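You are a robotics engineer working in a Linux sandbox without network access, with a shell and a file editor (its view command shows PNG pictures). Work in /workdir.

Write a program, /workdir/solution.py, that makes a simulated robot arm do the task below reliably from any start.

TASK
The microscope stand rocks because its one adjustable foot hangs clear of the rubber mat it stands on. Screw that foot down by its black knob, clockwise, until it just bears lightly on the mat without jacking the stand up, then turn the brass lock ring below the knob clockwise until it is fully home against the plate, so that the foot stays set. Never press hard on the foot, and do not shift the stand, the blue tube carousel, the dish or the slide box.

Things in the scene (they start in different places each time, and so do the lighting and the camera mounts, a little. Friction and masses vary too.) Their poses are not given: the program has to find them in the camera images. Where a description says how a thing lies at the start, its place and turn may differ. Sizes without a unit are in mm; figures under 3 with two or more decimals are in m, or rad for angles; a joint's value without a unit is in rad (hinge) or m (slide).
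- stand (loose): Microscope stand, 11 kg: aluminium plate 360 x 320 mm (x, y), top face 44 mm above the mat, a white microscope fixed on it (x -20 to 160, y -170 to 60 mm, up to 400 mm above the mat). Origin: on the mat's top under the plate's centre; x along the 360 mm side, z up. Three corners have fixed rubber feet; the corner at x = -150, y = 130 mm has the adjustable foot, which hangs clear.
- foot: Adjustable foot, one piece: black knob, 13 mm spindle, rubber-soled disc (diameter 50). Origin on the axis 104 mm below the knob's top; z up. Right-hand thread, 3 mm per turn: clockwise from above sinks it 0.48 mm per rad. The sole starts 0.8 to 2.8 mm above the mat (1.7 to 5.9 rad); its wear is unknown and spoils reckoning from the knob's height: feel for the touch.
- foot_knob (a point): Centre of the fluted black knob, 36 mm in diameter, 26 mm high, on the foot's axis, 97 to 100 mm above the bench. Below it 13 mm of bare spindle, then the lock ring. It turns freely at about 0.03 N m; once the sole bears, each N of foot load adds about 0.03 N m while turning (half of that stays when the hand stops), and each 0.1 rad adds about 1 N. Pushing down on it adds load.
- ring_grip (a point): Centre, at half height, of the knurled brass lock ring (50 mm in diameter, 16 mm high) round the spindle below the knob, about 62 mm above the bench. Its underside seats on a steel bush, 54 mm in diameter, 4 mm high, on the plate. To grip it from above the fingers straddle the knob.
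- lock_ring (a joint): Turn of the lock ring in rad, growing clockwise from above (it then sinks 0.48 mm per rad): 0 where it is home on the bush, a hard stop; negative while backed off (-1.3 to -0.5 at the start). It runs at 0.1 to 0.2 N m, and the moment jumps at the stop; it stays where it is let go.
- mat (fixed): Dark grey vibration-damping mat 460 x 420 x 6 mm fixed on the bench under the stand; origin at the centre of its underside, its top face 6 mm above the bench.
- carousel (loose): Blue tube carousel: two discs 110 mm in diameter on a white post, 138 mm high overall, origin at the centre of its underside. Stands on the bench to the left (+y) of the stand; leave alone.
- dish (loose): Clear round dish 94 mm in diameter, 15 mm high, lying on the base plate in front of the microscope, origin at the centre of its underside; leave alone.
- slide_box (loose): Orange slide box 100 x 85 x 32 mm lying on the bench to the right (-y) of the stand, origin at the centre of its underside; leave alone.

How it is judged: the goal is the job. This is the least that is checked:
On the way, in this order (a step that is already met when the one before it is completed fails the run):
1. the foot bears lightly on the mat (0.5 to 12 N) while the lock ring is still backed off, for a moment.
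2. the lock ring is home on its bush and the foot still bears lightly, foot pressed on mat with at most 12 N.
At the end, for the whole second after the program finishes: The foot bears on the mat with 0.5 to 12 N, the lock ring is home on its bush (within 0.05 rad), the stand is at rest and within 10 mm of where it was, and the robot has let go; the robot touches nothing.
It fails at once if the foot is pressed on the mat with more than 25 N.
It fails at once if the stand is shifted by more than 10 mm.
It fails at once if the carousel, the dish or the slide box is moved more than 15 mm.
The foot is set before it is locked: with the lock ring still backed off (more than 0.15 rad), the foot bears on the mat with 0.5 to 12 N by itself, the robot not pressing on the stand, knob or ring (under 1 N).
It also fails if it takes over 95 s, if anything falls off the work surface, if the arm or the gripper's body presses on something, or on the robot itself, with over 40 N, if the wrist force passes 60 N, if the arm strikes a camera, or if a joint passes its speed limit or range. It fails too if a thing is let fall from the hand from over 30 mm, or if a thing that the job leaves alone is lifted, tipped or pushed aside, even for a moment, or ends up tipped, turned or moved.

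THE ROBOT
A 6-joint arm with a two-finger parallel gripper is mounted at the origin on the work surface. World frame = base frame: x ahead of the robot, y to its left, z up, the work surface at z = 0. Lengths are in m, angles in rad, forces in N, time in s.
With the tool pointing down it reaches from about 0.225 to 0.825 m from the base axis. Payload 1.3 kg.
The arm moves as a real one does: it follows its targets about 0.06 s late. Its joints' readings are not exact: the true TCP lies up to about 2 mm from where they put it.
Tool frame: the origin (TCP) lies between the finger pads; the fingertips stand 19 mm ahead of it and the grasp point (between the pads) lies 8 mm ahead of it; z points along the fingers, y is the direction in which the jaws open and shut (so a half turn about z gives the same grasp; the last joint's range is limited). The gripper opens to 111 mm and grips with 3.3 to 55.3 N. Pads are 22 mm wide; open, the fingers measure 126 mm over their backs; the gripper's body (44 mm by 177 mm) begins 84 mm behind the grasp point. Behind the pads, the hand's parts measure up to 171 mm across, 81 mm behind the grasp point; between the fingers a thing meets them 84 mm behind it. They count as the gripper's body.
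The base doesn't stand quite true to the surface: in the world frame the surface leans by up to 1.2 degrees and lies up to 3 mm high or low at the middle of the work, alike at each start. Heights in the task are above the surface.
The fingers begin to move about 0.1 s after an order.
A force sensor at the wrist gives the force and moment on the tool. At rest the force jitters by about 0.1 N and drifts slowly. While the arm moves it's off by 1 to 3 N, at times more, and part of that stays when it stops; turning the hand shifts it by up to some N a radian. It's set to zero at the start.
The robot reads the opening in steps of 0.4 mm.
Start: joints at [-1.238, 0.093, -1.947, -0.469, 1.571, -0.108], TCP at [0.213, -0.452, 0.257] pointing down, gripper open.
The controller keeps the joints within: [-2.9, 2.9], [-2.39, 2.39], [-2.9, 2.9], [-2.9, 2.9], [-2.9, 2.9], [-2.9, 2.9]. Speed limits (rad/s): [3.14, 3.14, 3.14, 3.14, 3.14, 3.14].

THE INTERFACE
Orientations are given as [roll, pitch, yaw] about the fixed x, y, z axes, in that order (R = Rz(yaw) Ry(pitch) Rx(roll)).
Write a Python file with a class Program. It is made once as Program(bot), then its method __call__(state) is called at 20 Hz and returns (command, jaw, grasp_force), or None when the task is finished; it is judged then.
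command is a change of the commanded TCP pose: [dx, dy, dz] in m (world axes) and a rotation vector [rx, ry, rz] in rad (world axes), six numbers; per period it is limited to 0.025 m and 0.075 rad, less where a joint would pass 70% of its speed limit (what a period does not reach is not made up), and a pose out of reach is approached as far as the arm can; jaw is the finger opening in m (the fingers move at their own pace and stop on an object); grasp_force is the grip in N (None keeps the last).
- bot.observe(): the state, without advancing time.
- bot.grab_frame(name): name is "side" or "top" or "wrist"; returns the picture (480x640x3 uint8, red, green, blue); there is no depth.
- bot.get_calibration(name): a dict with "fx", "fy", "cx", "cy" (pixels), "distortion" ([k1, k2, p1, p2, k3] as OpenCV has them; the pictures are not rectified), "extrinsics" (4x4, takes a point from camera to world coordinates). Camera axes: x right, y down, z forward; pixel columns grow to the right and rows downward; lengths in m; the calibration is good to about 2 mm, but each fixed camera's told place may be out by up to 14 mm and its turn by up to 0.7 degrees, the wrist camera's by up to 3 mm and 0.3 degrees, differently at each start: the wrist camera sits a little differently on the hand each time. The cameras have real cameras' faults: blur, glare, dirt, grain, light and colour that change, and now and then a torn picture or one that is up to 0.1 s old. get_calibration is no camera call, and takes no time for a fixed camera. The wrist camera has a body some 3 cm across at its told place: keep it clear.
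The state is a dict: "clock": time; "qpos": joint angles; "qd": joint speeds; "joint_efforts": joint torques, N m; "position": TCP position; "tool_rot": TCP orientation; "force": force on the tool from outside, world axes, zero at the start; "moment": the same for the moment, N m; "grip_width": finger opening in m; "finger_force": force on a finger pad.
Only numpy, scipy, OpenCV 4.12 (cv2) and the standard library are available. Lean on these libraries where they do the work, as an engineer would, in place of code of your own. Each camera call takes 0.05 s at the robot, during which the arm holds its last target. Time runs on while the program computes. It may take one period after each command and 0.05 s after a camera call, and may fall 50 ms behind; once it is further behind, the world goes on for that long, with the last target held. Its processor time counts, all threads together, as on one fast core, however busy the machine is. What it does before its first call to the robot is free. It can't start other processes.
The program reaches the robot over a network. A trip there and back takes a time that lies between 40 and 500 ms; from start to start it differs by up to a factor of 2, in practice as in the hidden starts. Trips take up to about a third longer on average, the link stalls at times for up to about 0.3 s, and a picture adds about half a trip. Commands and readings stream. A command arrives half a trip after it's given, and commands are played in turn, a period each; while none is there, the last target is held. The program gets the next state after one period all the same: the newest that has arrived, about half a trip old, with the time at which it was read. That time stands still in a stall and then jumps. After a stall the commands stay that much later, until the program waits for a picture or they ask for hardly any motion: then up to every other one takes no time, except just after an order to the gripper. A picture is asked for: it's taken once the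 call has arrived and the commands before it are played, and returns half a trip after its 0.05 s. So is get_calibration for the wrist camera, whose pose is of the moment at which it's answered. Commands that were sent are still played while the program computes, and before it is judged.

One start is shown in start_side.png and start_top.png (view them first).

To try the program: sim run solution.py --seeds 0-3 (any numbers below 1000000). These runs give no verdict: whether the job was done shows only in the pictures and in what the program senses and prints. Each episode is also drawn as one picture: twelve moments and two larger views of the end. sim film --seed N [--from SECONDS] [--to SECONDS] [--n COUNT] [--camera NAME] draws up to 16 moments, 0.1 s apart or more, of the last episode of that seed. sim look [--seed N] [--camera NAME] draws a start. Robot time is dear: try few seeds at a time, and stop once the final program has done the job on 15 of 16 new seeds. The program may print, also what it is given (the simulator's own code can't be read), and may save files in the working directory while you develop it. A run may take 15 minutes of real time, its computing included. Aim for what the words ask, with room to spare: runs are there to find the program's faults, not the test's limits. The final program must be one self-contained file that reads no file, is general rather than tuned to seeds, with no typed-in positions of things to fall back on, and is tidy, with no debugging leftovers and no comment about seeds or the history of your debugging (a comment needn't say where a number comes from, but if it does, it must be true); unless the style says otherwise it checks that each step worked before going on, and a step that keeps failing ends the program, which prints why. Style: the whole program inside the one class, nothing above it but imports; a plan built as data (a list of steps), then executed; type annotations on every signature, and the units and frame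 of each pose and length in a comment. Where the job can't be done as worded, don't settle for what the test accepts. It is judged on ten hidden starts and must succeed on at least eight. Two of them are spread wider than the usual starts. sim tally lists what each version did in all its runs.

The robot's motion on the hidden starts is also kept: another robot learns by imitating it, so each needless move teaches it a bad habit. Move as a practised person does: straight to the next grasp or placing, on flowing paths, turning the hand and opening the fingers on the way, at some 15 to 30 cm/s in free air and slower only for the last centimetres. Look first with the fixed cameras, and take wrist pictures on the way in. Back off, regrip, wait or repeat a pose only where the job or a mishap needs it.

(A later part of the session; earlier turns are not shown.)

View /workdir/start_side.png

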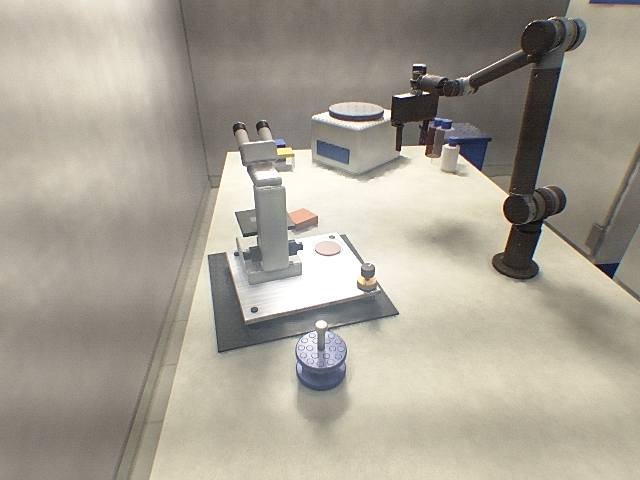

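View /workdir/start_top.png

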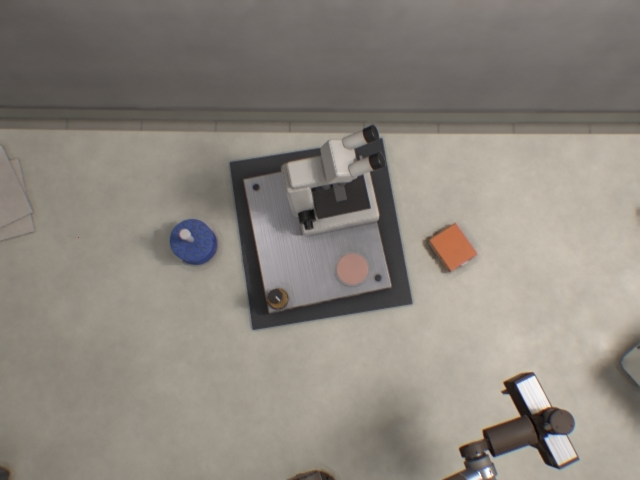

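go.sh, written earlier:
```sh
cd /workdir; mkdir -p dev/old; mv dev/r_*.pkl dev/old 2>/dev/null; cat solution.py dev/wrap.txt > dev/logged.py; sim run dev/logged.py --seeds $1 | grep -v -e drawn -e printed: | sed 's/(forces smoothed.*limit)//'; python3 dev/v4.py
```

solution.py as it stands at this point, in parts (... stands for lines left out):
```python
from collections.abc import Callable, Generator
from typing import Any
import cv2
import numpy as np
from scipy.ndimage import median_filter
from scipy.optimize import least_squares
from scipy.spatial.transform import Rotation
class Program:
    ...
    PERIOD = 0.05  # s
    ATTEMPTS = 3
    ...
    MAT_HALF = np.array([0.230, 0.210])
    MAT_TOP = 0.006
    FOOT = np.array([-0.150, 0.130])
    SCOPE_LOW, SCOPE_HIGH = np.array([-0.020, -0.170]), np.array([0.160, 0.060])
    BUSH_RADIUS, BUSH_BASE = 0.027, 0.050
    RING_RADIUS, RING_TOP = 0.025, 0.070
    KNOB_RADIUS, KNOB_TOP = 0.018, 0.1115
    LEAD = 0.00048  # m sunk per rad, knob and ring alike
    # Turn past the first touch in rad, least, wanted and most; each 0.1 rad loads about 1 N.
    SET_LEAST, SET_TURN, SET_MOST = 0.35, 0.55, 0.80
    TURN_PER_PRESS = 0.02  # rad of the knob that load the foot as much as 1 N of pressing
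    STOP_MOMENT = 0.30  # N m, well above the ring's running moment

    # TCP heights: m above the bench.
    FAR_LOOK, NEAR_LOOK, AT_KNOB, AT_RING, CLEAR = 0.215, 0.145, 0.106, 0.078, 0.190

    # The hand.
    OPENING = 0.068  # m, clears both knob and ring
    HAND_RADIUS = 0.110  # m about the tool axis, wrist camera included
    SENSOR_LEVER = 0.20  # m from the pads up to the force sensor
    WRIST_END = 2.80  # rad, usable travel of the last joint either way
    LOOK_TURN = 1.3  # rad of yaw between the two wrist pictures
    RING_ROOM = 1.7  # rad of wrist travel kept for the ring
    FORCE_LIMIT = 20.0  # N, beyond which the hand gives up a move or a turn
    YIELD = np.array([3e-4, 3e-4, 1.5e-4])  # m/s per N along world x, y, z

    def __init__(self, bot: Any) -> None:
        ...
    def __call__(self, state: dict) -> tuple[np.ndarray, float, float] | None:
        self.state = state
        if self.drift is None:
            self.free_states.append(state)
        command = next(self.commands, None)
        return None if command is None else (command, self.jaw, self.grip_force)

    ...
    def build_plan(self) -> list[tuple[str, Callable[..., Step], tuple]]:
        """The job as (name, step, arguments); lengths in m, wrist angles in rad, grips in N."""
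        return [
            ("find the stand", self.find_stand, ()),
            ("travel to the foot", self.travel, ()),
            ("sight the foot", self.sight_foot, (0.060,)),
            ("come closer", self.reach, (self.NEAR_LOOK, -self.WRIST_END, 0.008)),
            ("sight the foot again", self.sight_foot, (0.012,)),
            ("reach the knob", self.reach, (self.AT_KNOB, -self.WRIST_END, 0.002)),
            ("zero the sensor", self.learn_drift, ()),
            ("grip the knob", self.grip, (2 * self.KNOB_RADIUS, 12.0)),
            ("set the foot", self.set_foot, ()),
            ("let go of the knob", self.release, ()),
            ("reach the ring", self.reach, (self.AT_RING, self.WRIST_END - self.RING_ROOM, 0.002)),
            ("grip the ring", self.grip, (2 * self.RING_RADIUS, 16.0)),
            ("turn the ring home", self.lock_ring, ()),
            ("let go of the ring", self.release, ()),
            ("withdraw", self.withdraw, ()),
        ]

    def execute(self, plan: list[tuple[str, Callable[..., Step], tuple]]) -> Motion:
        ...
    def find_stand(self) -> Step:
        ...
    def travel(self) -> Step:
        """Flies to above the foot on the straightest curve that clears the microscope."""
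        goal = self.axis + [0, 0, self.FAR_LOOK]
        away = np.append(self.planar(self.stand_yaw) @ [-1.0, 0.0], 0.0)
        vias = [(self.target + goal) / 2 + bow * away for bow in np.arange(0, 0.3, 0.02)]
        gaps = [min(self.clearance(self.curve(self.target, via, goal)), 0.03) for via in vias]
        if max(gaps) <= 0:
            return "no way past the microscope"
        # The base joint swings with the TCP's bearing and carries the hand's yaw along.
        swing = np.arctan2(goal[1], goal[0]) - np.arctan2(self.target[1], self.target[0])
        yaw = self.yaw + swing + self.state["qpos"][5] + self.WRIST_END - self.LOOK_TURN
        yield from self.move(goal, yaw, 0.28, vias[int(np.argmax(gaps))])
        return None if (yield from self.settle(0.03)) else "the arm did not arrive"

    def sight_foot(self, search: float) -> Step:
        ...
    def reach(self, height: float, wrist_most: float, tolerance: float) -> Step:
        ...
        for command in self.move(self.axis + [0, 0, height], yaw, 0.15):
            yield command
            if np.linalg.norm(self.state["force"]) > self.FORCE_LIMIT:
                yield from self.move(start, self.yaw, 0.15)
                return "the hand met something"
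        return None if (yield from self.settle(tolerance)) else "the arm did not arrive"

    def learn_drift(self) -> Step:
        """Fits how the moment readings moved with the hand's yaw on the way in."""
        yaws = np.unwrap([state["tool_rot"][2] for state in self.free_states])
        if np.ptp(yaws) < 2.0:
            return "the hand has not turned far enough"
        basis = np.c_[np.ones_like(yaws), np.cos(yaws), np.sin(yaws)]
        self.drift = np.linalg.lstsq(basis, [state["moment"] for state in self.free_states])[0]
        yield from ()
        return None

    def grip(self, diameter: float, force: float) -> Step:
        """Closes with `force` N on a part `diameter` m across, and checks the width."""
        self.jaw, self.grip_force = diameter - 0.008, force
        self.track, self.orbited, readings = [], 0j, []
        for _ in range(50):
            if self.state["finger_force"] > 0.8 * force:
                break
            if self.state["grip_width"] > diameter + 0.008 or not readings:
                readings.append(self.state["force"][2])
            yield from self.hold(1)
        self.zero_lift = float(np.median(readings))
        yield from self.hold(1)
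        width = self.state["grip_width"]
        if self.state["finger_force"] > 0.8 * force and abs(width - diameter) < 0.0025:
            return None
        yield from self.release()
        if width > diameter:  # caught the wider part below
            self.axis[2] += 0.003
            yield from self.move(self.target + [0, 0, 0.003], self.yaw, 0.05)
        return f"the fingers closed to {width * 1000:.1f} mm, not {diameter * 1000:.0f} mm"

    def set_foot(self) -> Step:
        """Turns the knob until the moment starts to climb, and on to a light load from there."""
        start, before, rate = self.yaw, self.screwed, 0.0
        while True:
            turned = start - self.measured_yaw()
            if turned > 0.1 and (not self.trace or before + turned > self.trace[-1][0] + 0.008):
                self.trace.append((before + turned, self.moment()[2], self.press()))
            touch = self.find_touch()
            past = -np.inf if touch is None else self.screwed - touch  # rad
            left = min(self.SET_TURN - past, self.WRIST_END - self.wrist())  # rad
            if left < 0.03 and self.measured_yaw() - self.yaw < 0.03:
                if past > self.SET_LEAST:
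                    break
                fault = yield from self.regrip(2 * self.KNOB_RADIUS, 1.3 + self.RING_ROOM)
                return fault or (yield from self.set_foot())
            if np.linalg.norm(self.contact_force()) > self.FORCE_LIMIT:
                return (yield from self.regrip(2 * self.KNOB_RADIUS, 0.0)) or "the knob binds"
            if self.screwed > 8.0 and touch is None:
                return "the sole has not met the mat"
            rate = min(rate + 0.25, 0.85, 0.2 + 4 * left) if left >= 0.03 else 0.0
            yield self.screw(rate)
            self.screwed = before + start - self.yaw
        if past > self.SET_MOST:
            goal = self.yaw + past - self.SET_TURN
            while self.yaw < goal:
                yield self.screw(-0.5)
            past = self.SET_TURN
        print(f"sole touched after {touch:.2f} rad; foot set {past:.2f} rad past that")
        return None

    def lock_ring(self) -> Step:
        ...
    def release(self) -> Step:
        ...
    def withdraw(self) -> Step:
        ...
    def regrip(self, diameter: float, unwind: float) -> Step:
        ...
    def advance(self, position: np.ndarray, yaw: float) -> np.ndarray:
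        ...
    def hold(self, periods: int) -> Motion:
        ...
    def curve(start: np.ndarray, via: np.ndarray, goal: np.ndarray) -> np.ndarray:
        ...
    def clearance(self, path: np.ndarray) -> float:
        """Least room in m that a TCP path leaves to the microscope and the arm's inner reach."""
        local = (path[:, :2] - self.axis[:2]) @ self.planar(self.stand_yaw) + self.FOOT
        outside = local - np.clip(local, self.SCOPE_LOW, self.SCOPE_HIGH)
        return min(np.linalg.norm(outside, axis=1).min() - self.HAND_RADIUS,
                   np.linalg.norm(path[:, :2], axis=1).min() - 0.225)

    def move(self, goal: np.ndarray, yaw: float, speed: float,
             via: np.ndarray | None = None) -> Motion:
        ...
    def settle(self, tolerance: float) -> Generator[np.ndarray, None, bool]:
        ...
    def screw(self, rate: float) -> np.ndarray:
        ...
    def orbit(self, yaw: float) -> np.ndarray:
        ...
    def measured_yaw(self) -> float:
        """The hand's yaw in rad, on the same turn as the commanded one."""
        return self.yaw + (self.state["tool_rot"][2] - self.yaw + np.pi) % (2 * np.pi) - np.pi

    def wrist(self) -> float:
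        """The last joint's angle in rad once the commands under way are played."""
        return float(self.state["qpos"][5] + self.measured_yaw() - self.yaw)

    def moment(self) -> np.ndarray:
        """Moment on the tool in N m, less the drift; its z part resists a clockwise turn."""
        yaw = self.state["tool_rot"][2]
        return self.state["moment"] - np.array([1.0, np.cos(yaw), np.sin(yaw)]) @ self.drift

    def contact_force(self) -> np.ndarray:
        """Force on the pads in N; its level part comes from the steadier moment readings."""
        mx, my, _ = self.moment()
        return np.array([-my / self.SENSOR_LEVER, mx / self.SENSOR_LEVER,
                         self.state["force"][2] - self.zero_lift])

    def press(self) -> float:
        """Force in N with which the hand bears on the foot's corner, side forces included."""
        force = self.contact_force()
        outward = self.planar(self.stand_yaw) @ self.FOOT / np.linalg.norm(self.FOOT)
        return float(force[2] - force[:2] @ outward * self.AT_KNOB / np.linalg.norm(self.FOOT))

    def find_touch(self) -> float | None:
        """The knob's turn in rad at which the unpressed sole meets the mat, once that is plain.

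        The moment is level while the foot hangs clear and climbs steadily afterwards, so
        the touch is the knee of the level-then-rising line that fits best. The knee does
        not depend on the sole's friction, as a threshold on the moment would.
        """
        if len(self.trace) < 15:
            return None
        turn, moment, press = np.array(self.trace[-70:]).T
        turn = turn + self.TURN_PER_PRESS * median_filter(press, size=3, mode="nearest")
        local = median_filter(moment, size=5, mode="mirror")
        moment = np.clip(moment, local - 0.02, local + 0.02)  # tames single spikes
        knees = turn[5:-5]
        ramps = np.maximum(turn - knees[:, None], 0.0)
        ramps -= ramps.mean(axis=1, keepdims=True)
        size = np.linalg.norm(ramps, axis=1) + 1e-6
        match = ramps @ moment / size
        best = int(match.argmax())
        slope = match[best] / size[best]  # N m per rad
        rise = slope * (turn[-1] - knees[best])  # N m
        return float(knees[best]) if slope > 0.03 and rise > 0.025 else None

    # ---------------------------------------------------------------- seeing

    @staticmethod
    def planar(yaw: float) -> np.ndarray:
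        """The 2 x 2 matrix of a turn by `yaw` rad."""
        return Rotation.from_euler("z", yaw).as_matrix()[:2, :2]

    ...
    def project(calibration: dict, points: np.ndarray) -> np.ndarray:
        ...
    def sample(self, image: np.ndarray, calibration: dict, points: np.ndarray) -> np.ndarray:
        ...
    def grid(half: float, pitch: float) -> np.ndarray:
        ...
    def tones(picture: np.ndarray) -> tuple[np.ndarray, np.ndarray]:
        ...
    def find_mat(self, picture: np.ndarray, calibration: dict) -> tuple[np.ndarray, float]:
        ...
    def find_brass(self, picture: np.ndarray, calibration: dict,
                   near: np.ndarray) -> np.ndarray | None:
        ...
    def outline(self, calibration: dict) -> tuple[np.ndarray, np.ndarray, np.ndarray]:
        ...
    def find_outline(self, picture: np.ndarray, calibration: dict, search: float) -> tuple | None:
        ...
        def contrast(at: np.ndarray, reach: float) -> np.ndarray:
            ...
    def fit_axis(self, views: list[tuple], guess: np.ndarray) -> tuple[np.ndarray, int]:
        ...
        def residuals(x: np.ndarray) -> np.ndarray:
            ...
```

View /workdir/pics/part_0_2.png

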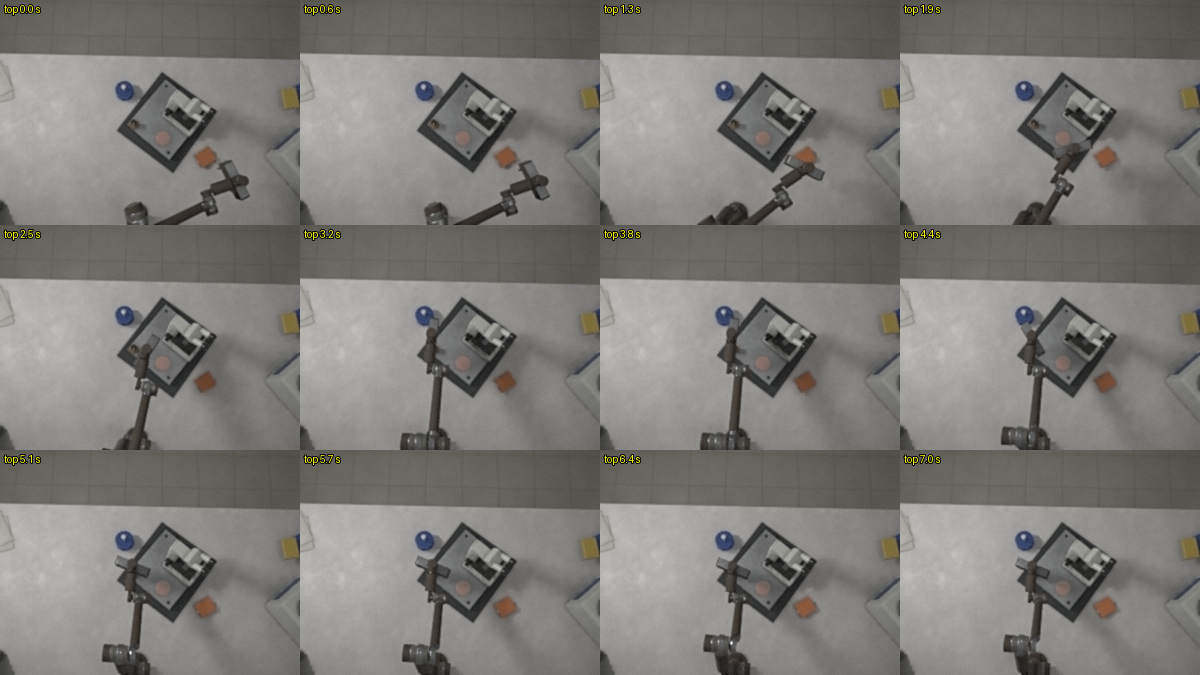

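```bash
cd /workdir; python3 - <<'E'
s=open('solution.py').read()
def cut(a,b,new):
    global s
    i=s.index(a);j=s.index(b,i);s=s[:i]+new+s[j:]
def rep(a,b):
    global s
    assert s.count(a)==1,a; s=s.replace(a,b)
rep("0.35, 0.55, 0.80","0.40, 0.52, 0.90")
rep('''            ("zero the sensor", self.learn_drift, ()),
''','')
cut("    def learn_drift","    def grip(","")
rep('''        self.jaw, self.grip_force = diameter''','''        if self.drift is None:
            self.drift = self.fit_drift()
        self.jaw, self.grip_force = diameter''')
rep('''    def moment(self)''','''    def fit_drift(self) -> np.ndarray:
        """How the moment readings (N m) followed the hand's yaw while it turned on the way in."""
        yaws = np.array([state["tool_rot"][2] for state in self.free_states])
        basis = np.c_[np.ones_like(yaws), np.cos(yaws), np.sin(yaws)]
        return np.linalg.lstsq(basis, [state["moment"] for state in self.free_states])[0]

    def moment(self)''')
cut("        away = np.append","        # The base joint swings",'''        bows = sorted(self.grid(0.4, 0.04).reshape(-1, 3), key=np.linalg.norm)
        best_gap, via = -np.inf, goal
        for candidate in (self.target + goal) / 2 + bows:
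            gap = self.clearance(self.curve(self.target, candidate, goal))
            if gap > best_gap:
                best_gap, via = gap, candidate
            if gap > 0.03:
                break
        if best_gap <= 0:
            return "no way past the microscope"
''')
rep("0.28, vias[int(np.argmax(gaps))])","0.28, via)")
rep("axis=1).min() - 0.225)","axis=1).min() - self.INNER_REACH)")
rep("    SENSOR_LEVER =","    INNER_REACH = 0.225  # m from the base axis\n    SENSOR_LEVER =")
rep('''            touch = self.find_touch()
''','''            touch, suspected = self.find_touch()
''')
rep('''            rate = min(rate + 0.25, 0.85, 0.2 + 4 * left) if left >= 0.03 else 0.0
''','''            rate = float(np.clip(0.4 if suspected else 0.85, rate - 0.25, rate + 0.25))  # rad/s
            rate = min(rate, 0.2 + 4 * left) if left >= 0.03 else 0.0
''')
cut("    def find_touch","    # ---------------------------------------------------------------- seeing",'''    def find_touch(self) -> tuple[float | None, bool]:
        """The knob's turn in rad where the sole meets the mat, if sure; and if it is suspected.

        The moment is level while the foot hangs clear and climbs steadily afterwards, so
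        the touch is the knee of the level-then-rising line that fits best. The climb can be
        as gentle as 0.05 N m per rad, so the load is set by the turn past the knee rather
        than by the size of the moment.
        """
        if len(self.trace) < 15:
            return None, False
        turn, moment, press = np.array(self.trace[-100:]).T
        turn = turn + self.TURN_PER_PRESS * median_filter(press, size=3, mode="nearest")
        local = median_filter(moment, size=5, mode="mirror")
        moment = np.clip(moment, local - 0.02, local + 0.02)  # tames single spikes
        knees = turn[5:-3]
        ramps = np.maximum(turn - knees[:, None], 0.0)
        ramps -= ramps.mean(axis=1, keepdims=True)
        weight, match = (ramps**2).sum(axis=1) + 1e-9, ramps @ moment
        slope = np.maximum(match / weight, 0.045)  # N m per rad
        explained = slope * (2 * match - slope * weight)  # drop in the squared misfit
        best = int(explained.argmax())
        sigmas = np.sqrt(max(explained[best], 0.0)) / self.MOMENT_NOISE
        rise = slope[best] * (turn[-1] - knees[best])  # N m
        return (float(knees[best]) if sigmas > 6.2 and rise > 0.025 else None), bool(sigmas > 2.8)

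''')
rep("    WRIST_END =","    MOMENT_NOISE = 0.01  # N m\n    WRIST_END =")
open('solution.py','w').write(s)
w=open('dev/wrap.txt').read().replace("touch=s.find_touch() if","touch=s.find_touch()[0] if");open('dev/wrap.txt','w').write(w)
E
cat > dev/exp2.txt <<'E'

_Q=Program
class Program(_Q):
    def more(s):
        y0=s.yaw;out=[]
        while y0-s.yaw<.45:
            yield s.screw(.3)
            if y0-s.measured_yaw()>.05: out.append(s.moment()[2])
        print('further 0.45 rad: moment over free',np.round([np.mean(a)-np.median([t[1] for t in s.trace[:30]]) for a in np.array_split(out,3)],3))
        while s.yaw<y0: yield s.screw(-.4)
    def build_plan(s):
        p=super().build_plan();return p[:8]+[('more',s.more,())]+p[8:-1]+[('wait',lambda:s.hold(12),())]+p[-4:]
E
cat solution.py dev/wrap.txt dev/exp2.txt > dev/p4.py; mv dev/r_*.pkl dev/old; sim run dev/p4.py --seeds 14,16,2 | grep -v drawn
```

```text
seed 14: ran (20.88 s, 0.22 s of it while the program computed)
  peaks (forces smoothed over 0.04 s; joint_speed as a share of its limit): {'wrist_N': 5.28, 'joint_speed': 0.7}
  printed:
    sole touched after 2.05 rad; foot set 0.68 rad past that
    further 0.45 rad: moment over free [0.046 0.061 0.07 ]
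    ring home after 0.92 rad, at 0.87 N m
    ring home after 0.08 rad, at 0.90 N m
    The foot is set and locked.
    0.0 2.9 3.2 4.9 4.9 6.2 6.7 10.3 13.2 14.1 14.5 16.4 16.7 17.7 18.1 18.4 19.5 standyaw 0.31
    [420.2 -96.7   0. ] | [ 423.  -109.    -2.8] | [ 423.9 -107.    -2.4] | [ 423.2 -107.3   -2.4] | [ 423.5 -107.4   -2.4] | [ 423.5 -107.4   -2.4]
seed 16: ran (23.77 s, 0.23 s of it while the program computed)
  peaks (forces smoothed over 0.04 s; joint_speed as a share of its limit): {'wrist_N': 11.27, 'joint_speed': 0.55}
  printed:
    sole touched after 3.83 rad; foot set 0.60 rad past that
    further 0.45 rad: moment over free [0.038 0.039 0.061]
    ring home after 0.92 rad, at 0.73 N m
    ring home after 0.06 rad, at 0.78 N m
    The foot is set and locked.
    0.0 3.5 3.7 5.5 5.5 6.5 7.0 12.5 15.5 16.7 17.1 19.0 19.3 20.3 20.7 21.0 22.4 standyaw -0.05
    [481.  110.7   0. ] | [491.2 126.2  -0.9] | [491.8 128.3  -2. ] | [490.9 128.2  -2. ] | [491.2 128.1  -2. ] | [491.2 128.1  -2. ]
seed 2: ran (23.13 s, 0.22 s of it while the program computed)
  peaks (forces smoothed over 0.04 s; joint_speed as a share of its limit): {'wrist_N': 10.36, 'joint_speed': 0.61}
  printed:
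    sole touched after 3.66 rad; foot set 0.54 rad past that
    further 0.45 rad: moment over free [0.044 0.05  0.064]
    ring home after 0.67 rad, at 0.62 N m
    ring home after 0.09 rad, at 0.67 N m
    The foot is set and locked.
    0.0 3.3 3.6 5.4 5.4 6.7 7.2 12.4 15.4 16.6 17.0 18.6 18.9 19.9 20.3 20.6 21.7 standyaw -0.63
    [526.1  29.3   0. ] | [511.5  24.3  -3.9] | [512.   27.1  -4.3] | [511.   26.5  -4.3] | [511.4  26.4  -4.3] | [511.4  26.4  -4.3]
3 run
```

```bash
cd /workdir; sed -n 1,290p solution.py; awk 'length>100' solution.py
```

```text
from collections.abc import Callable, Generator
from typing import Any

import cv2
import numpy as np
from scipy.ndimage import median_filter
from scipy.optimize import least_squares
from scipy.spatial.transform import Rotation


class Program:
    """Screws the stand's foot down until it bears lightly, then turns the lock ring home.

    Units are m, rad, N and s. Poses are in the world frame unless noted. The hand always
    points down, so its pose is a TCP position and a yaw; clockwise from above is -yaw.
    """

    # A motion yields one pose change per period; a step then returns None or what went wrong.
    Motion = Generator[np.ndarray, None, None]
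    Step = Generator[np.ndarray, None, str | None]

    PERIOD = 0.05  # s
    ATTEMPTS = 3

    # The stand: m, stand frame in x and y, above the bench in z.
    MAT_HALF = np.array([0.230, 0.210])
    MAT_TOP = 0.006
    FOOT = np.array([-0.150, 0.130])
    SCOPE_LOW, SCOPE_HIGH = np.array([-0.020, -0.170]), np.array([0.160, 0.060])
    BUSH_RADIUS, BUSH_BASE = 0.027, 0.050
    RING_RADIUS, RING_TOP = 0.025, 0.070
    KNOB_RADIUS, KNOB_TOP = 0.018, 0.1115
    LEAD = 0.00048  # m sunk per rad, knob and ring alike
    # Turn past the first touch in rad, least, wanted and most; each 0.1 rad loads about 1 N.
    SET_LEAST, SET_TURN, SET_MOST = 0.40, 0.52, 0.90
    TURN_PER_PRESS = 0.02  # rad of the knob that load the foot as much as 1 N of pressing
    STOP_MOMENT = 0.30  # N m, well above the ring's running moment

    # TCP heights: m above the bench.
    FAR_LOOK, NEAR_LOOK, AT_KNOB, AT_RING, CLEAR = 0.215, 0.145, 0.106, 0.078, 0.190

    # The hand.
    OPENING = 0.068  # m, clears both knob and ring
    HAND_RADIUS = 0.110  # m about the tool axis, wrist camera included
    INNER_REACH = 0.225  # m from the base axis
    SENSOR_LEVER = 0.20  # m from the pads up to the force sensor
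    MOMENT_NOISE = 0.01  # N m
    WRIST_END = 2.80  # rad, usable travel of the last joint either way
    LOOK_TURN = 1.3  # rad of yaw between the two wrist pictures
    RING_ROOM = 1.7  # rad of wrist travel kept for the ring
    FORCE_LIMIT = 20.0  # N, beyond which the hand gives up a move or a turn
    YIELD = np.array([3e-4, 3e-4, 1.5e-4])  # m/s per N along world x, y, z

    def __init__(self, bot: Any) -> None:
        self.bot = bot
        self.state: dict = bot.observe()
        self.target = np.array(self.state["position"])  # m, commanded TCP position
        self.yaw = float(self.state["tool_rot"][2])  # rad, commanded, not wrapped
        self.jaw = self.OPENING  # m
        self.grip_force = 10.0  # N
        self.axis = np.zeros(3)  # m, where the foot's axis meets the bench
        self.stand_yaw = 0.0  # rad
        self.views: list[tuple] = []  # edges found in the wrist pictures
        self.free_states: list[dict] = []  # readings from the way in
        self.drift: np.ndarray | None = None  # N m, moment offset over (1, cos yaw, sin yaw)
        self.zero_lift = 0.0  # N, vertical force reading just before the grip
        self.track: list[tuple[complex, complex]] = []  # heading and TCP (m) in this grip
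        self.orbited = 0j  # m, x + iy, gone round the axis in this grip
        self.screwed = 0.0  # rad, clockwise turn given to the knob
        self.trace: list[tuple[float, float, float]] = []  # knob's turn rad, moment N m, press N
        self.commands = self.execute(self.build_plan())

    def __call__(self, state: dict) -> tuple[np.ndarray, float, float] | None:
        self.state = state
        if self.drift is None:
            self.free_states.append(state)
        command = next(self.commands, None)
        return None if command is None else (command, self.jaw, self.grip_force)

    # ---------------------------------------------------------------- plan

    def build_plan(self) -> list[tuple[str, Callable[..., Step], tuple]]:
        """The job as (name, step, arguments); lengths in m, wrist angles in rad, grips in N."""
        return [
            ("find the stand", self.find_stand, ()),
            ("travel to the foot", self.travel, ()),
            ("sight the foot", self.sight_foot, (0.060,)),
            ("come closer", self.reach, (self.NEAR_LOOK, -self.WRIST_END, 0.008)),
            ("sight the foot again", self.sight_foot, (0.012,)),
            ("reach the knob", self.reach, (self.AT_KNOB, -self.WRIST_END, 0.002)),
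            ("grip the knob", self.grip, (2 * self.KNOB_RADIUS, 12.0)),
            ("set the foot", self.set_foot, ()),
            ("let go of the knob", self.release, ()),
            ("reach the ring", self.reach, (self.AT_RING, self.WRIST_END - self.RING_ROOM, 0.002)),
            ("grip the ring", self.grip, (2 * self.RING_RADIUS, 16.0)),
            ("turn the ring home", self.lock_ring, ()),
            ("let go of the ring", self.release, ()),
            ("withdraw", self.withdraw, ()),
        ]

    def execute(self, plan: list[tuple[str, Callable[..., Step], tuple]]) -> Motion:
        """Runs the steps in turn; one that keeps failing ends the job with the hand clear."""
        for name, step, arguments in plan:
            for _ in range(self.ATTEMPTS):
                fault = yield from step(*arguments)
                if fault is None:
                    break
                print(f"{name}: {fault}")
            else:
                print(f"Stopped: could not {name}: {fault}")
                yield from self.release()
                yield from self.withdraw()
                return
        print("The foot is set and locked.")

    # ---------------------------------------------------------------- steps

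    def find_stand(self) -> Step:
        """Finds the mat in a fixed camera and confirms it by the brass ring at its corner."""
        for camera in ("top", "side"):
            picture, calibration = self.bot.grab_frame(camera), self.bot.get_calibration(camera)
            centre, yaw = self.find_mat(picture, calibration)
            ring = self.find_brass(picture, calibration, centre + self.planar(yaw) @ self.FOOT)
            if ring is not None:
                self.axis, self.stand_yaw = np.append(ring, 0.0), yaw
                return None
        yield from self.hold(2)
        return "no mat with a brass ring at its corner in the fixed cameras"

    def travel(self) -> Step:
        """Flies to above the foot on the straightest curve that clears the microscope."""
        goal = self.axis + [0, 0, self.FAR_LOOK]
        bows = sorted(self.grid(0.4, 0.04).reshape(-1, 3), key=np.linalg.norm)
        best_gap, via = -np.inf, goal
        for candidate in (self.target + goal) / 2 + bows:
            gap = self.clearance(self.curve(self.target, candidate, goal))
            if gap > best_gap:
                best_gap, via = gap, candidate
            if gap > 0.03:
                break
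        if best_gap <= 0:
            return "no way past the microscope"
        # The base joint swings with the TCP's bearing and carries the hand's yaw along.
        swing = np.arctan2(goal[1], goal[0]) - np.arctan2(self.target[1], self.target[0])
        yaw = self.yaw + swing + self.state["qpos"][5] + self.WRIST_END - self.LOOK_TURN
        yield from self.move(goal, yaw, 0.28, via)
        return None if (yield from self.settle(0.03)) else "the arm did not arrive"

    def sight_foot(self, search: float) -> Step:
        """Refines the foot's axis from a wrist picture, looking within `search` m of it."""
        calibration, picture = self.bot.get_calibration("wrist"), self.bot.grab_frame("wrist")
        view = self.find_outline(picture, calibration, search)
        if view is None:
            yield from self.move(self.target, self.yaw - 0.3, 0.05)  # a different background
            yield from self.settle(0.03)
            return "knob and ring not recognised in the wrist picture"
        if not self.views:  # the start pose was read on a swaying arm; now it is truly at rest
            self.state = self.bot.observe()
            self.target, self.yaw = np.array(self.state["position"]), self.measured_yaw()
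        self.views.append(view)
        self.axis = self.fit_axis(self.views, self.axis)[0]
        return None

    def reach(self, height: float, wrist_most: float, tolerance: float) -> Step:
        """Goes to `height` m on the axis, unwinding the last joint to `wrist_most` rad or less."""
        start = self.target
        yaw = self.yaw + max(self.wrist() - wrist_most, 0.0)
        for command in self.move(self.axis + [0, 0, height], yaw, 0.15):
            yield command
            if np.linalg.norm(self.state["force"]) > self.FORCE_LIMIT:
                yield from self.move(start, self.yaw, 0.15)
                return "the hand met something"
        return None if (yield from self.settle(tolerance)) else "the arm did not arrive"

    def grip(self, diameter: float, force: float) -> Step:
        """Closes with `force` N on a part `diameter` m across, and checks the width."""
        if self.drift is None:
            self.drift = self.fit_drift()
        self.jaw, self.grip_force = diameter - 0.008, force
        self.track, self.orbited, readings = [], 0j, []
        for _ in range(50):
            if self.state["finger_force"] > 0.8 * force:
                break
            if self.state["grip_width"] > diameter + 0.008 or not readings:
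                readings.append(self.state["force"][2])
            yield from self.hold(1)
        self.zero_lift = float(np.median(readings))
        yield from self.hold(1)
        width = self.state["grip_width"]
        if self.state["finger_force"] > 0.8 * force and abs(width - diameter) < 0.0025:
            return None
        yield from self.release()
        if width > diameter:  # caught the wider part below
            self.axis[2] += 0.003
            yield from self.move(self.target + [0, 0, 0.003], self.yaw, 0.05)
        return f"the fingers closed to {width * 1000:.1f} mm, not {diameter * 1000:.0f} mm"

    def set_foot(self) -> Step:
        """Turns the knob until the moment starts to climb, and on to a light load from there."""
        start, before, rate = self.yaw, self.screwed, 0.0
        while True:
            turned = start - self.measured_yaw()
            if turned > 0.1 and (not self.trace or before + turned > self.trace[-1][0] + 0.008):
                self.trace.append((before + turned, self.moment()[2], self.press()))
            touch, suspected = self.find_touch()
            past = -np.inf if touch is None else self.screwed - touch  # rad
            left = min(self.SET_TURN - past, self.WRIST_END - self.wrist())  # rad
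            if left < 0.03 and self.measured_yaw() - self.yaw < 0.03:
                if past > self.SET_LEAST:
                    break
                fault = yield from self.regrip(2 * self.KNOB_RADIUS, 1.3 + self.RING_ROOM)
                return fault or (yield from self.set_foot())
            if np.linalg.norm(self.contact_force()) > self.FORCE_LIMIT:
                return (yield from self.regrip(2 * self.KNOB_RADIUS, 0.0)) or "the knob binds"
            if self.screwed > 8.0 and touch is None:
                return "the sole has not met the mat"
            rate = float(np.clip(0.4 if suspected else 0.85, rate - 0.25, rate + 0.25))  # rad/s
            rate = min(rate, 0.2 + 4 * left) if left >= 0.03 else 0.0
            yield self.screw(rate)
            self.screwed = before + start - self.yaw
        if past > self.SET_MOST:
            goal = self.yaw + past - self.SET_TURN
            while self.yaw < goal:
                yield self.screw(-0.5)
            past = self.SET_TURN
        print(f"sole touched after {touch:.2f} rad; foot set {past:.2f} rad past that")
        return None

    def lock_ring(self) -> Step:
        """Turns the ring until the moment jumps at the stop, and checks that it holds."""
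        start, rate, moments = self.yaw, 0.0, [0.0]
        while min(moments[-4:]) < self.STOP_MOMENT:
            if self.wrist() >= self.WRIST_END or start - self.yaw > 2.0:
                fault = yield from self.regrip(2 * self.RING_RADIUS, self.RING_ROOM)
                return fault or "no stop was felt"
            if np.linalg.norm(self.contact_force()) > self.FORCE_LIMIT:
                return (yield from self.regrip(2 * self.RING_RADIUS, 0.0)) or "the ring binds"
            rate = min(rate + 0.2, 0.55) if moments[-1] < self.STOP_MOMENT else 0.0
            clock = self.state["clock"]
            yield self.screw(rate)
            if self.state["clock"] > clock:
                moments.append(self.moment()[2])
        print(f"ring home after {start - self.measured_yaw():.2f} rad, at {moments[-1]:.2f} N m")
        return None

    def release(self) -> Step:
        """Opens the fingers until they are well clear of what they held."""
        clear = min(self.state["grip_width"] + 0.010, self.OPENING - 0.002)  # m
        self.jaw = self.OPENING
        for _ in range(50):
            if self.state["grip_width"] > clear:
                return None
            yield from self.hold(1)
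        return "the fingers did not open"

    def withdraw(self) -> Step:
        """Lifts the open hand straight up, clear of the knob."""
        height = max(self.target[2], self.axis[2] + self.CLEAR)  # m
        yield from self.move(np.append(self.target[:2], height), self.yaw, 0.20)
        return None if (yield from self.settle(0.03)) else "the arm did not come to rest"

    def regrip(self, diameter: float, unwind: float) -> Step:
        """Lets go, turns the hand back by `unwind` rad and grips the part (in m) again."""
        fault = yield from self.release()
        if fault:
            return fault
        yaw = self.yaw + min(unwind, self.wrist() + self.WRIST_END)
        yield from self.move(np.append(self.axis[:2], self.target[2]), yaw, 0.05)
        yield from self.settle(0.002)
        return (yield from self.grip(diameter, self.grip_force))

    # ---------------------------------------------------------------- motion

    def advance(self, position: np.ndarray, yaw: float) -> np.ndarray:
        """The command that takes the target to `position` (m) and `yaw` (rad)."""
        command = np.r_[position - self.target, 0.0, 0.0, yaw - self.yaw]
        self.target, self.yaw = position, yaw
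        return command

    def hold(self, periods: int) -> Motion:
        for _ in range(periods):
            yield np.zeros(6)

    @staticmethod
    def curve(start: np.ndarray, via: np.ndarray, goal: np.ndarray) -> np.ndarray:
        """Points in m along a quadratic Bezier curve."""
        u = np.linspace(0, 1, 200)[:, None]
        return (1 - u) ** 2 * start + 2 * u * (1 - u) * via + u**2 * goal

    def clearance(self, path: np.ndarray) -> float:
```

```bash
cd /workdir; python3 - <<'E'
s=open('solution.py').read()
def cut(a,b,new):
    global s
    i=s.index(a);j=s.index(b,i);s=s[:i]+new+s[j:]
def rep(a,b):
    global s
    assert s.count(a)==1,a; s=s.replace(a,b)
cut("        # The base joint swings","        yield from self.move(goal, yaw, 0.28",'''        yaw = self.yaw_at(goal, self.LOOK_TURN - self.WRIST_END)
''')
rep('''        start = self.target
        yaw = self.yaw + max(self.wrist() - wrist_most, 0.0)
        for command in self.move(self.axis + [0, 0, height], yaw, 0.15):
''','''        start, goal = self.target, self.axis + [0, 0, height]
        yaw = np.clip(self.yaw, self.yaw_at(goal, wrist_most), self.yaw_at(goal, -self.WRIST_END))
        for command in self.move(goal, float(yaw), 0.15):
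''')
rep('''    def hold(self, periods: int) -> Motion:
''','''    def yaw_at(self, goal: np.ndarray, wrist: float) -> float:
        """The yaw in rad that puts the last joint at `wrist` rad with the TCP at `goal` (m)."""
        swing = np.arctan2(goal[1], goal[0]) - np.arctan2(self.target[1], self.target[0])
        return float(self.yaw + swing + self.wrist() - wrist)  # the base joint adds its swing

    def hold(self, periods: int) -> Motion:
        """Keeps the target where it is."""
''')
rep('''            if np.linalg.norm(self.contact_force()) > self.FORCE_LIMIT:
                return (yield from self.regrip(2 * self.KNOB_RADIUS, 0.0)) or "the knob binds"
''','''            if not self.grip_is_sound():
                fault = yield from self.regrip(2 * self.KNOB_RADIUS, 0.0)
                return fault or "the grip was lost or strained"
''')
rep('''            if np.linalg.norm(self.contact_force()) > self.FORCE_LIMIT:
                return (yield from self.regrip(2 * self.RING_RADIUS, 0.0)) or "the ring binds"
''','''            if not self.grip_is_sound():
                fault = yield from self.regrip(2 * self.RING_RADIUS, 0.0)
                return fault or "the grip was lost or strained"
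''')
rep('''    def press(self)''','''    def grip_is_sound(self) -> bool:
        """Whether the fingers hold their part without the hand straining against it."""
        return bool(self.state["finger_force"] > 0.5 * self.grip_force
                    and np.linalg.norm(self.contact_force()) < self.FORCE_LIMIT)

    def press(self)''')
open('solution.py','w').write(s)
E
awk 'length>100' solution.py; sim run solution.py --seeds 100-107 | grep -v -e drawn -e printed: | sed 's/(forces smoothed.*limit)//'
```

```text
seed 100: ran (16.97 s, 0.21 s of it while the program computed)
  peaks : {'wrist_N': 5.56, 'joint_speed': 0.73}
    sole touched after 1.59 rad; foot set 0.50 rad past that
    ring home after 1.07 rad, at 0.96 N m
    The foot is set and locked.
seed 101: ran (20.66 s, 0.23 s of it while the program computed)
  peaks : {'wrist_N': 4.73, 'joint_speed': 0.78}
    sole touched after 4.06 rad; foot set 0.54 rad past that
    ring home after 1.33 rad, at 0.81 N m
    The foot is set and locked.
seed 102: ran (20.87 s, 0.22 s of it while the program computed)
  peaks : {'wrist_N': 6.0, 'joint_speed': 0.66}
    sole touched after 4.38 rad; foot set 0.61 rad past that
    ring home after 0.89 rad, at 0.68 N m
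    The foot is set and locked.
seed 103: ran (24.48 s, 0.23 s of it while the program computed)
  peaks : {'wrist_N': 4.33, 'joint_speed': 0.65}
    sole touched after 5.48 rad; foot set 0.50 rad past that
    ring home after 0.73 rad, at 0.75 N m
    The foot is set and locked.
seed 104: ran (20.5 s, 0.23 s of it while the program computed)
  peaks : {'wrist_N': 5.57, 'joint_speed': 0.69}
    sole touched after 4.37 rad; foot set 0.54 rad past that
    ring home after 0.81 rad, at 0.81 N m
    The foot is set and locked.
seed 105: ran (18.71 s, 0.23 s of it while the program computed)
  peaks : {'wrist_N': 5.88, 'joint_speed': 0.68}
    sole touched after 3.17 rad; foot set 0.50 rad past that
    ring home after 0.74 rad, at 0.63 N m
    The foot is set and locked.
seed 106: ran (21.62 s, 0.21 s of it while the program computed)
  peaks : {'wrist_N': 8.02, 'joint_speed': 0.6}
    sole touched after 4.85 rad; foot set 0.49 rad past that
    ring home after 1.07 rad, at 0.68 N m
    The foot is set and locked.
seed 107: ran (18.01 s, 0.24 s of it while the program computed)
  peaks : {'wrist_N': 6.48, 'joint_speed': 0.61}
    sole touched after 2.49 rad; foot set 0.53 rad past that
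    ring home after 0.96 rad, at 0.79 N m
    The foot is set and locked.
8 run
```

```bash
cd /workdir; python3 - <<'E'
s=open('solution.py').read()
a='''at {moments[-1]:.2f} N m")
'''
assert s.count(a)==1
s=s.replace(a,a+'''        # Easing the grip lets the pads slip, so the wound-up wrist does not snap free later.
        for force in np.linspace(self.grip_force, 4.0, 7)[1:]:
            self.grip_force = float(force)
            yield from self.hold(1)
''')
open('solution.py','w').write(s)
E
bash dev/go.sh 100,101; python3 - <<'E'
import pickle,glob,numpy as np
np.set_printoptions(precision=2,suppress=True,linewidth=200)
for f in sorted(glob.glob('/workdir/dev/r_*.pkl')):
    L,P,ax=pickle.load(open(f,'rb'));i=[k for k,l in enumerate(L) if l['m']>.3][0];L=L[i-2:i+22];A=lambda k:np.array([l[k] for l in L])
    print('m',A('m'));print('ff',A('finger_force'));print('w',(A('grip_width')*1e3).round())
E
```

```text
seed 100: ran (17.32 s, 0.21 s of it while the program computed)
  peaks : {'wrist_N': 5.56, 'joint_speed': 0.45}
    sole touched after 1.59 rad; foot set 0.50 rad past that
    ring home after 1.07 rad, at 0.96 N m
    The foot is set and locked.
    0.0 3.7 4.0 5.9 5.9 6.9 7.4 10.2 10.6 11.2 11.6 14.1 14.4 15.9 standyaw -0.21
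    [568.3 109.3   0. ] | [577.1 133.2  -1.7] | [577.3 134.8  -2.6] | [576.4 134.8  -2.6] | [576.5 134.7  -2.6]
seed 101: ran (21.01 s, 0.23 s of it while the program computed)
  peaks : {'wrist_N': 4.73, 'joint_speed': 0.46}
    sole touched after 4.06 rad; foot set 0.54 rad past that
    ring home after 1.33 rad, at 0.81 N m
    The foot is set and locked.
    0.0 3.3 3.6 5.5 5.5 6.5 7.0 12.8 13.1 14.4 14.8 17.8 18.1 19.6 standyaw 0.05
    [503.4  58.    0. ] | [503.6  62.1  -2.5] | [504.   64.4  -2.9] | [503.4  63.9  -2.9] | [503.6  63.8  -2.9]
2 run
568 flips 1 end past 0.46 e 1.00 maxF 6.5 slope 0.064 free 0.037 ringw 49.4
503 flips 1 end past 0.51 e 0.96 maxF 5.2 slope 0.059 free 0.041 ringw 49.4
m [ 0.18  0.28  0.69  0.84  0.9   0.96  0.9   0.78  0.67  0.52  0.35  0.23  0.23  0.2   0.2   0.19 -0.02  0.   -0.    0.02  0.01 -0.01 -0.    0.  ]
ff [15.99 16.   15.99 16.   15.99 15.99 16.   14.   12.   10.    8.01  6.01  6.01  4.    4.    4.    0.    0.    0.    0.    0.    0.    0.    0.  ]
w [49. 49. 49. 49. 49. 49. 49. 49. 50. 50. 50. 50. 50. 50. 50. 50. 51. 56. 63. 66. 68. 68. 68. 68.]
m [ 0.18  0.19  0.4   0.81  0.81  0.81  0.94  0.81  0.65  0.48  0.45  0.29  0.2   0.19  0.18  0.01  0.02  0.01  0.    0.02  0.01  0.   -0.    0.01]
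ff [15.99 15.99 16.   15.99 16.   16.   15.99 14.   12.    9.99  8.    6.    4.    4.    4.    0.    0.    0.    0.    0.    0.    0.    0.    0.  ]
w [49. 49. 49. 49. 49. 49. 49. 49. 50. 50. 50. 50. 50. 50. 50. 51. 58. 63. 66. 68. 68. 68. 68. 68.]
```

```bash
cd /workdir; sim run solution.py --seeds 200-207 | grep -v -e drawn -e printed: | sed 's/(forces smoothed.*limit)//'
```

```text
seed 200: ran (20.92 s, 0.21 s of it while the program computed)
  peaks : {'wrist_N': 5.88, 'joint_speed': 0.47}
    sole touched after 4.67 rad; foot set 0.50 rad past that
    ring home after 0.70 rad, at 0.69 N m
    The foot is set and locked.
seed 201: ran (22.32 s, 0.28 s of it while the program computed)
  peaks : {'wrist_N': 6.26, 'joint_speed': 0.47}
    sole touched after 4.78 rad; foot set 0.57 rad past that
    ring home after 1.22 rad, at 0.87 N m
    The foot is set and locked.
seed 202: ran (18.24 s, 0.26 s of it while the program computed)
  peaks : {'wrist_N': 5.09, 'joint_speed': 0.45}
    sole touched after 3.21 rad; foot set 0.52 rad past that
    ring home after 0.83 rad, at 0.70 N m
    The foot is set and locked.
seed 203: ran (20.37 s, 0.23 s of it while the program computed)
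  peaks : {'wrist_N': 8.02, 'joint_speed': 0.48}
    sole touched after 4.48 rad; foot set 0.50 rad past that
    ring home after 0.79 rad, at 0.72 N m
    The foot is set and locked.
seed 204: ran (19.08 s, 0.23 s of it while the program computed)
  peaks : {'wrist_N': 6.64, 'joint_speed': 0.46}
    sole touched after 3.34 rad; foot set 0.51 rad past that
    ring home after 0.83 rad, at 0.74 N m
    The foot is set and locked.
seed 205: ran (20.99 s, 0.21 s of it while the program computed)
  peaks : {'wrist_N': 11.9, 'joint_speed': 0.45}
    sole touched after 4.10 rad; foot set 0.62 rad past that
    ring home after 1.00 rad, at 0.77 N m
    The foot is set and locked.
seed 206: ran (18.72 s, 0.23 s of it while the program computed)
  peaks : {'wrist_N': 6.69, 'joint_speed': 0.47}
    sole touched after 2.99 rad; foot set 0.52 rad past that
    ring home after 1.19 rad, at 0.62 N m
    The foot is set and locked.
seed 207: ran (26.35 s, 0.21 s of it while the program computed)
  peaks : {'wrist_N': 9.73, 'joint_speed': 0.47}
    sole touched after 5.24 rad; foot set 0.52 rad past that
    ring home after 1.04 rad, at 0.80 N m
    The foot is set and locked.
8 run
```

```bash
cd /workdir; sim run solution.py --seeds 208-215 | grep -v -e printed: | sed 's/(forces smoothed.*limit)//'; sim tally
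```

```text
seed 208: ran (18.32 s, 0.21 s of it while the program computed)
  peaks : {'wrist_N': 8.32, 'joint_speed': 0.45}
    sole touched after 2.49 rad; foot set 0.54 rad past that
    ring home after 0.87 rad, at 0.82 N m
    The foot is set and locked.
seed 209: ran (20.91 s, 0.2 s of it while the program computed)
  peaks : {'wrist_N': 10.49, 'joint_speed': 0.46}
    sole touched after 3.64 rad; foot set 0.55 rad past that
    ring home after 1.21 rad, at 0.79 N m
    The foot is set and locked.
seed 210: ran (19.55 s, 0.27 s of it while the program computed)
  peaks : {'wrist_N': 8.85, 'joint_speed': 0.45}
    sole touched after 3.25 rad; foot set 0.49 rad past that
    ring home after 1.23 rad, at 0.60 N m
    The foot is set and locked.
seed 211: ran (22.5 s, 0.21 s of it while the program computed)
  peaks : {'wrist_N': 5.75, 'joint_speed': 0.46}
    sole touched after 4.89 rad; foot set 0.54 rad past that
    ring home after 0.97 rad, at 0.78 N m
    The foot is set and locked.
seed 212: ran (21.62 s, 0.23 s of it while the program computed)
  peaks : {'wrist_N': 9.54, 'joint_speed': 0.47}
    sole touched after 4.44 rad; foot set 0.51 rad past that
    ring home after 1.06 rad, at 0.77 N m
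    The foot is set and locked.
seed 213: ran (18.53 s, 0.24 s of it while the program computed)
  peaks : {'wrist_N': 5.08, 'joint_speed': 0.47}
    sole touched after 2.29 rad; foot set 0.54 rad past that
    ring home after 1.21 rad, at 0.85 N m
    The foot is set and locked.
seed 214: ran (18.33 s, 0.24 s of it while the program computed)
  peaks : {'wrist_N': 4.7, 'joint_speed': 0.46}
    sole touched after 2.41 rad; foot set 0.54 rad past that
    ring home after 0.78 rad, at 0.82 N m
    The foot is set and locked.
seed 215: ran (21.7 s, 0.23 s of it while the program computed)
  peaks : {'wrist_N': 6.91, 'joint_speed': 0.47}
    sole touched after 5.04 rad; foot set 0.50 rad past that
    ring home after 0.97 rad, at 0.76 N m
    The foot is set and locked.
seed 208 drawn, picture: /workdir/pics/film_57_208.png
seed 209 drawn, picture: /workdir/pics/film_57_209.png
seed 210 drawn, picture: /workdir/pics/film_57_210.png
seed 211 drawn, picture: /workdir/pics/film_57_211.png
seed 212 drawn, picture: /workdir/pics/film_57_212.png
seed 213 drawn, picture: /workdir/pics/film_57_213.png
seed 214 drawn, picture: /workdir/pics/film_57_214.png
seed 215 drawn, picture: /workdir/pics/film_57_215.png
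8 run
version 1, dev/p0.py: 6 runs, on seeds 0-5; peak wrist force 2 N, highest fall 0 mm, largest shift of a thing to be left alone 0 mm
version 2, dev/p1.py: 3 runs, on seeds 0,3-4; peak wrist force 2 N, highest fall 0 mm, largest shift of a thing to be left alone 0 mm
version 3, dev/p2.py: 2 runs, on seeds 0,4; peak wrist force 25 N, highest fall 0 mm, largest shift of a thing to be left alone 0 mm
version 4, dev/logged.py: 4 runs, on seeds 0,2-4; peak wrist force 17 N, highest fall 0 mm, largest shift of a thing to be left alone 0 mm
version 5, dev/p3.py: 1 runs, on seeds 4; peak wrist force 16 N, highest fall 0 mm, largest shift of a thing to be left alone 0 mm
version 6, dev/logged.py: 4 runs, on seeds 0-3; peak wrist force 14 N, highest fall 0 mm, largest shift of a thing to be left alone 0 mm
version 7, dev/logged.py: 8 runs, on seeds 10-17; peak wrist force 11 N, highest fall 0 mm, largest shift of a thing to be left alone 0 mm
version 8, dev/p4.py: 3 runs, on seeds 2,14,16; peak wrist force 11 N, highest fall 0 mm, largest shift of a thing to be left alone 0 mm
version 9, solution.py: 8 runs, on seeds 100-107; peak wrist force 8 N, highest fall 0 mm, largest shift of a thing to be left alone 0 mm
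version 10, dev/logged.py: 2 runs, on seeds 100-101; peak wrist force 6 N, highest fall 0 mm, largest shift of a thing to be left alone 0 mm
version 11, solution.py as it stands: 16 runs, on seeds 200-215; peak wrist force 12 N, highest fall 0 mm, largest shift of a thing to be left alone 0 mm
```

View /workdir/pics/film_57_209.png

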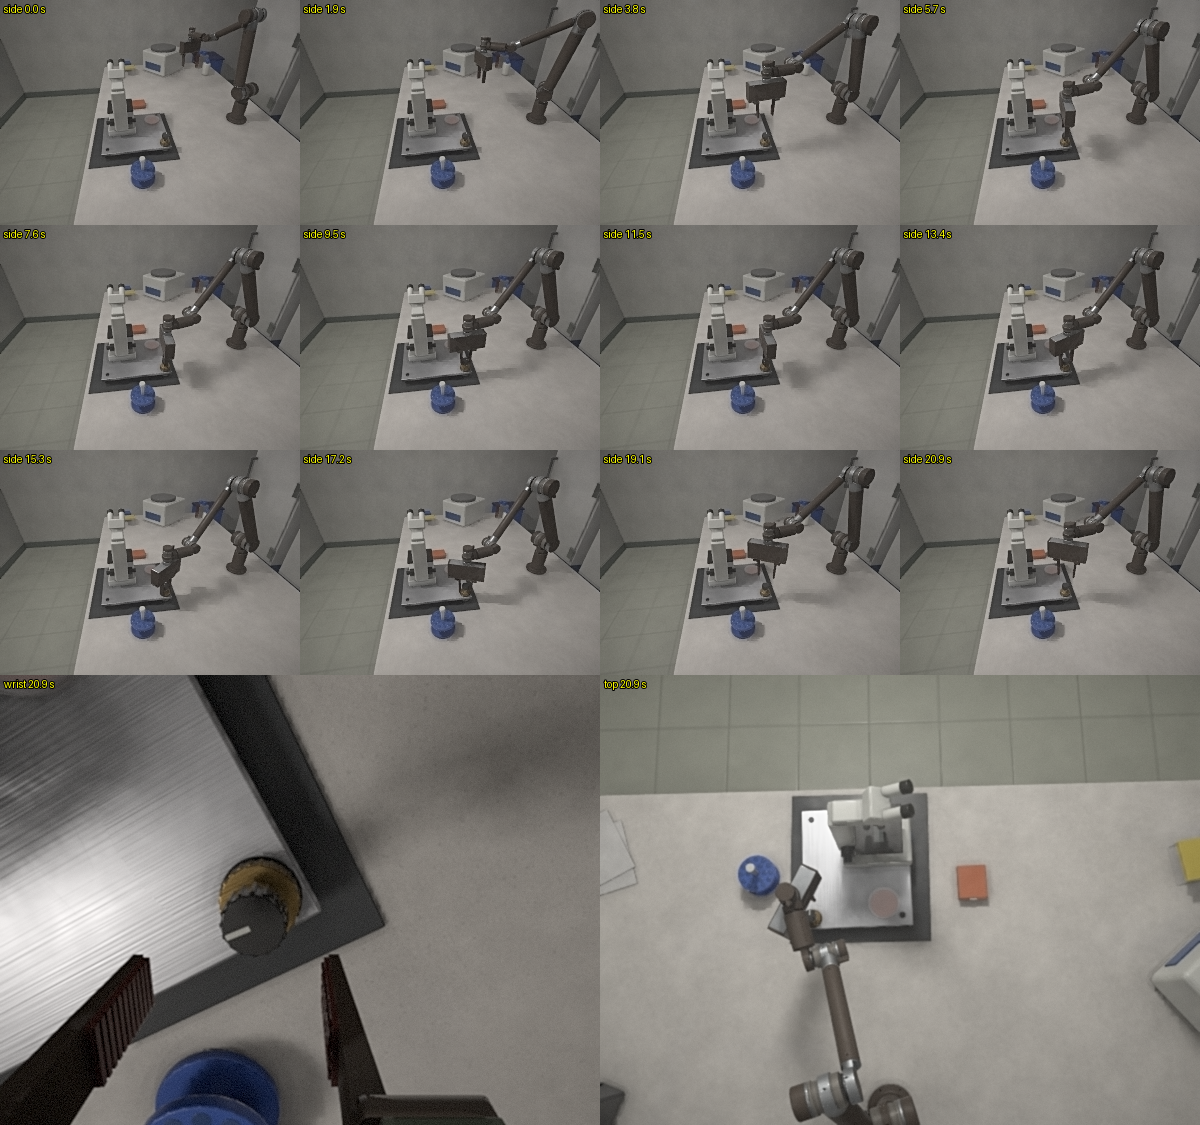

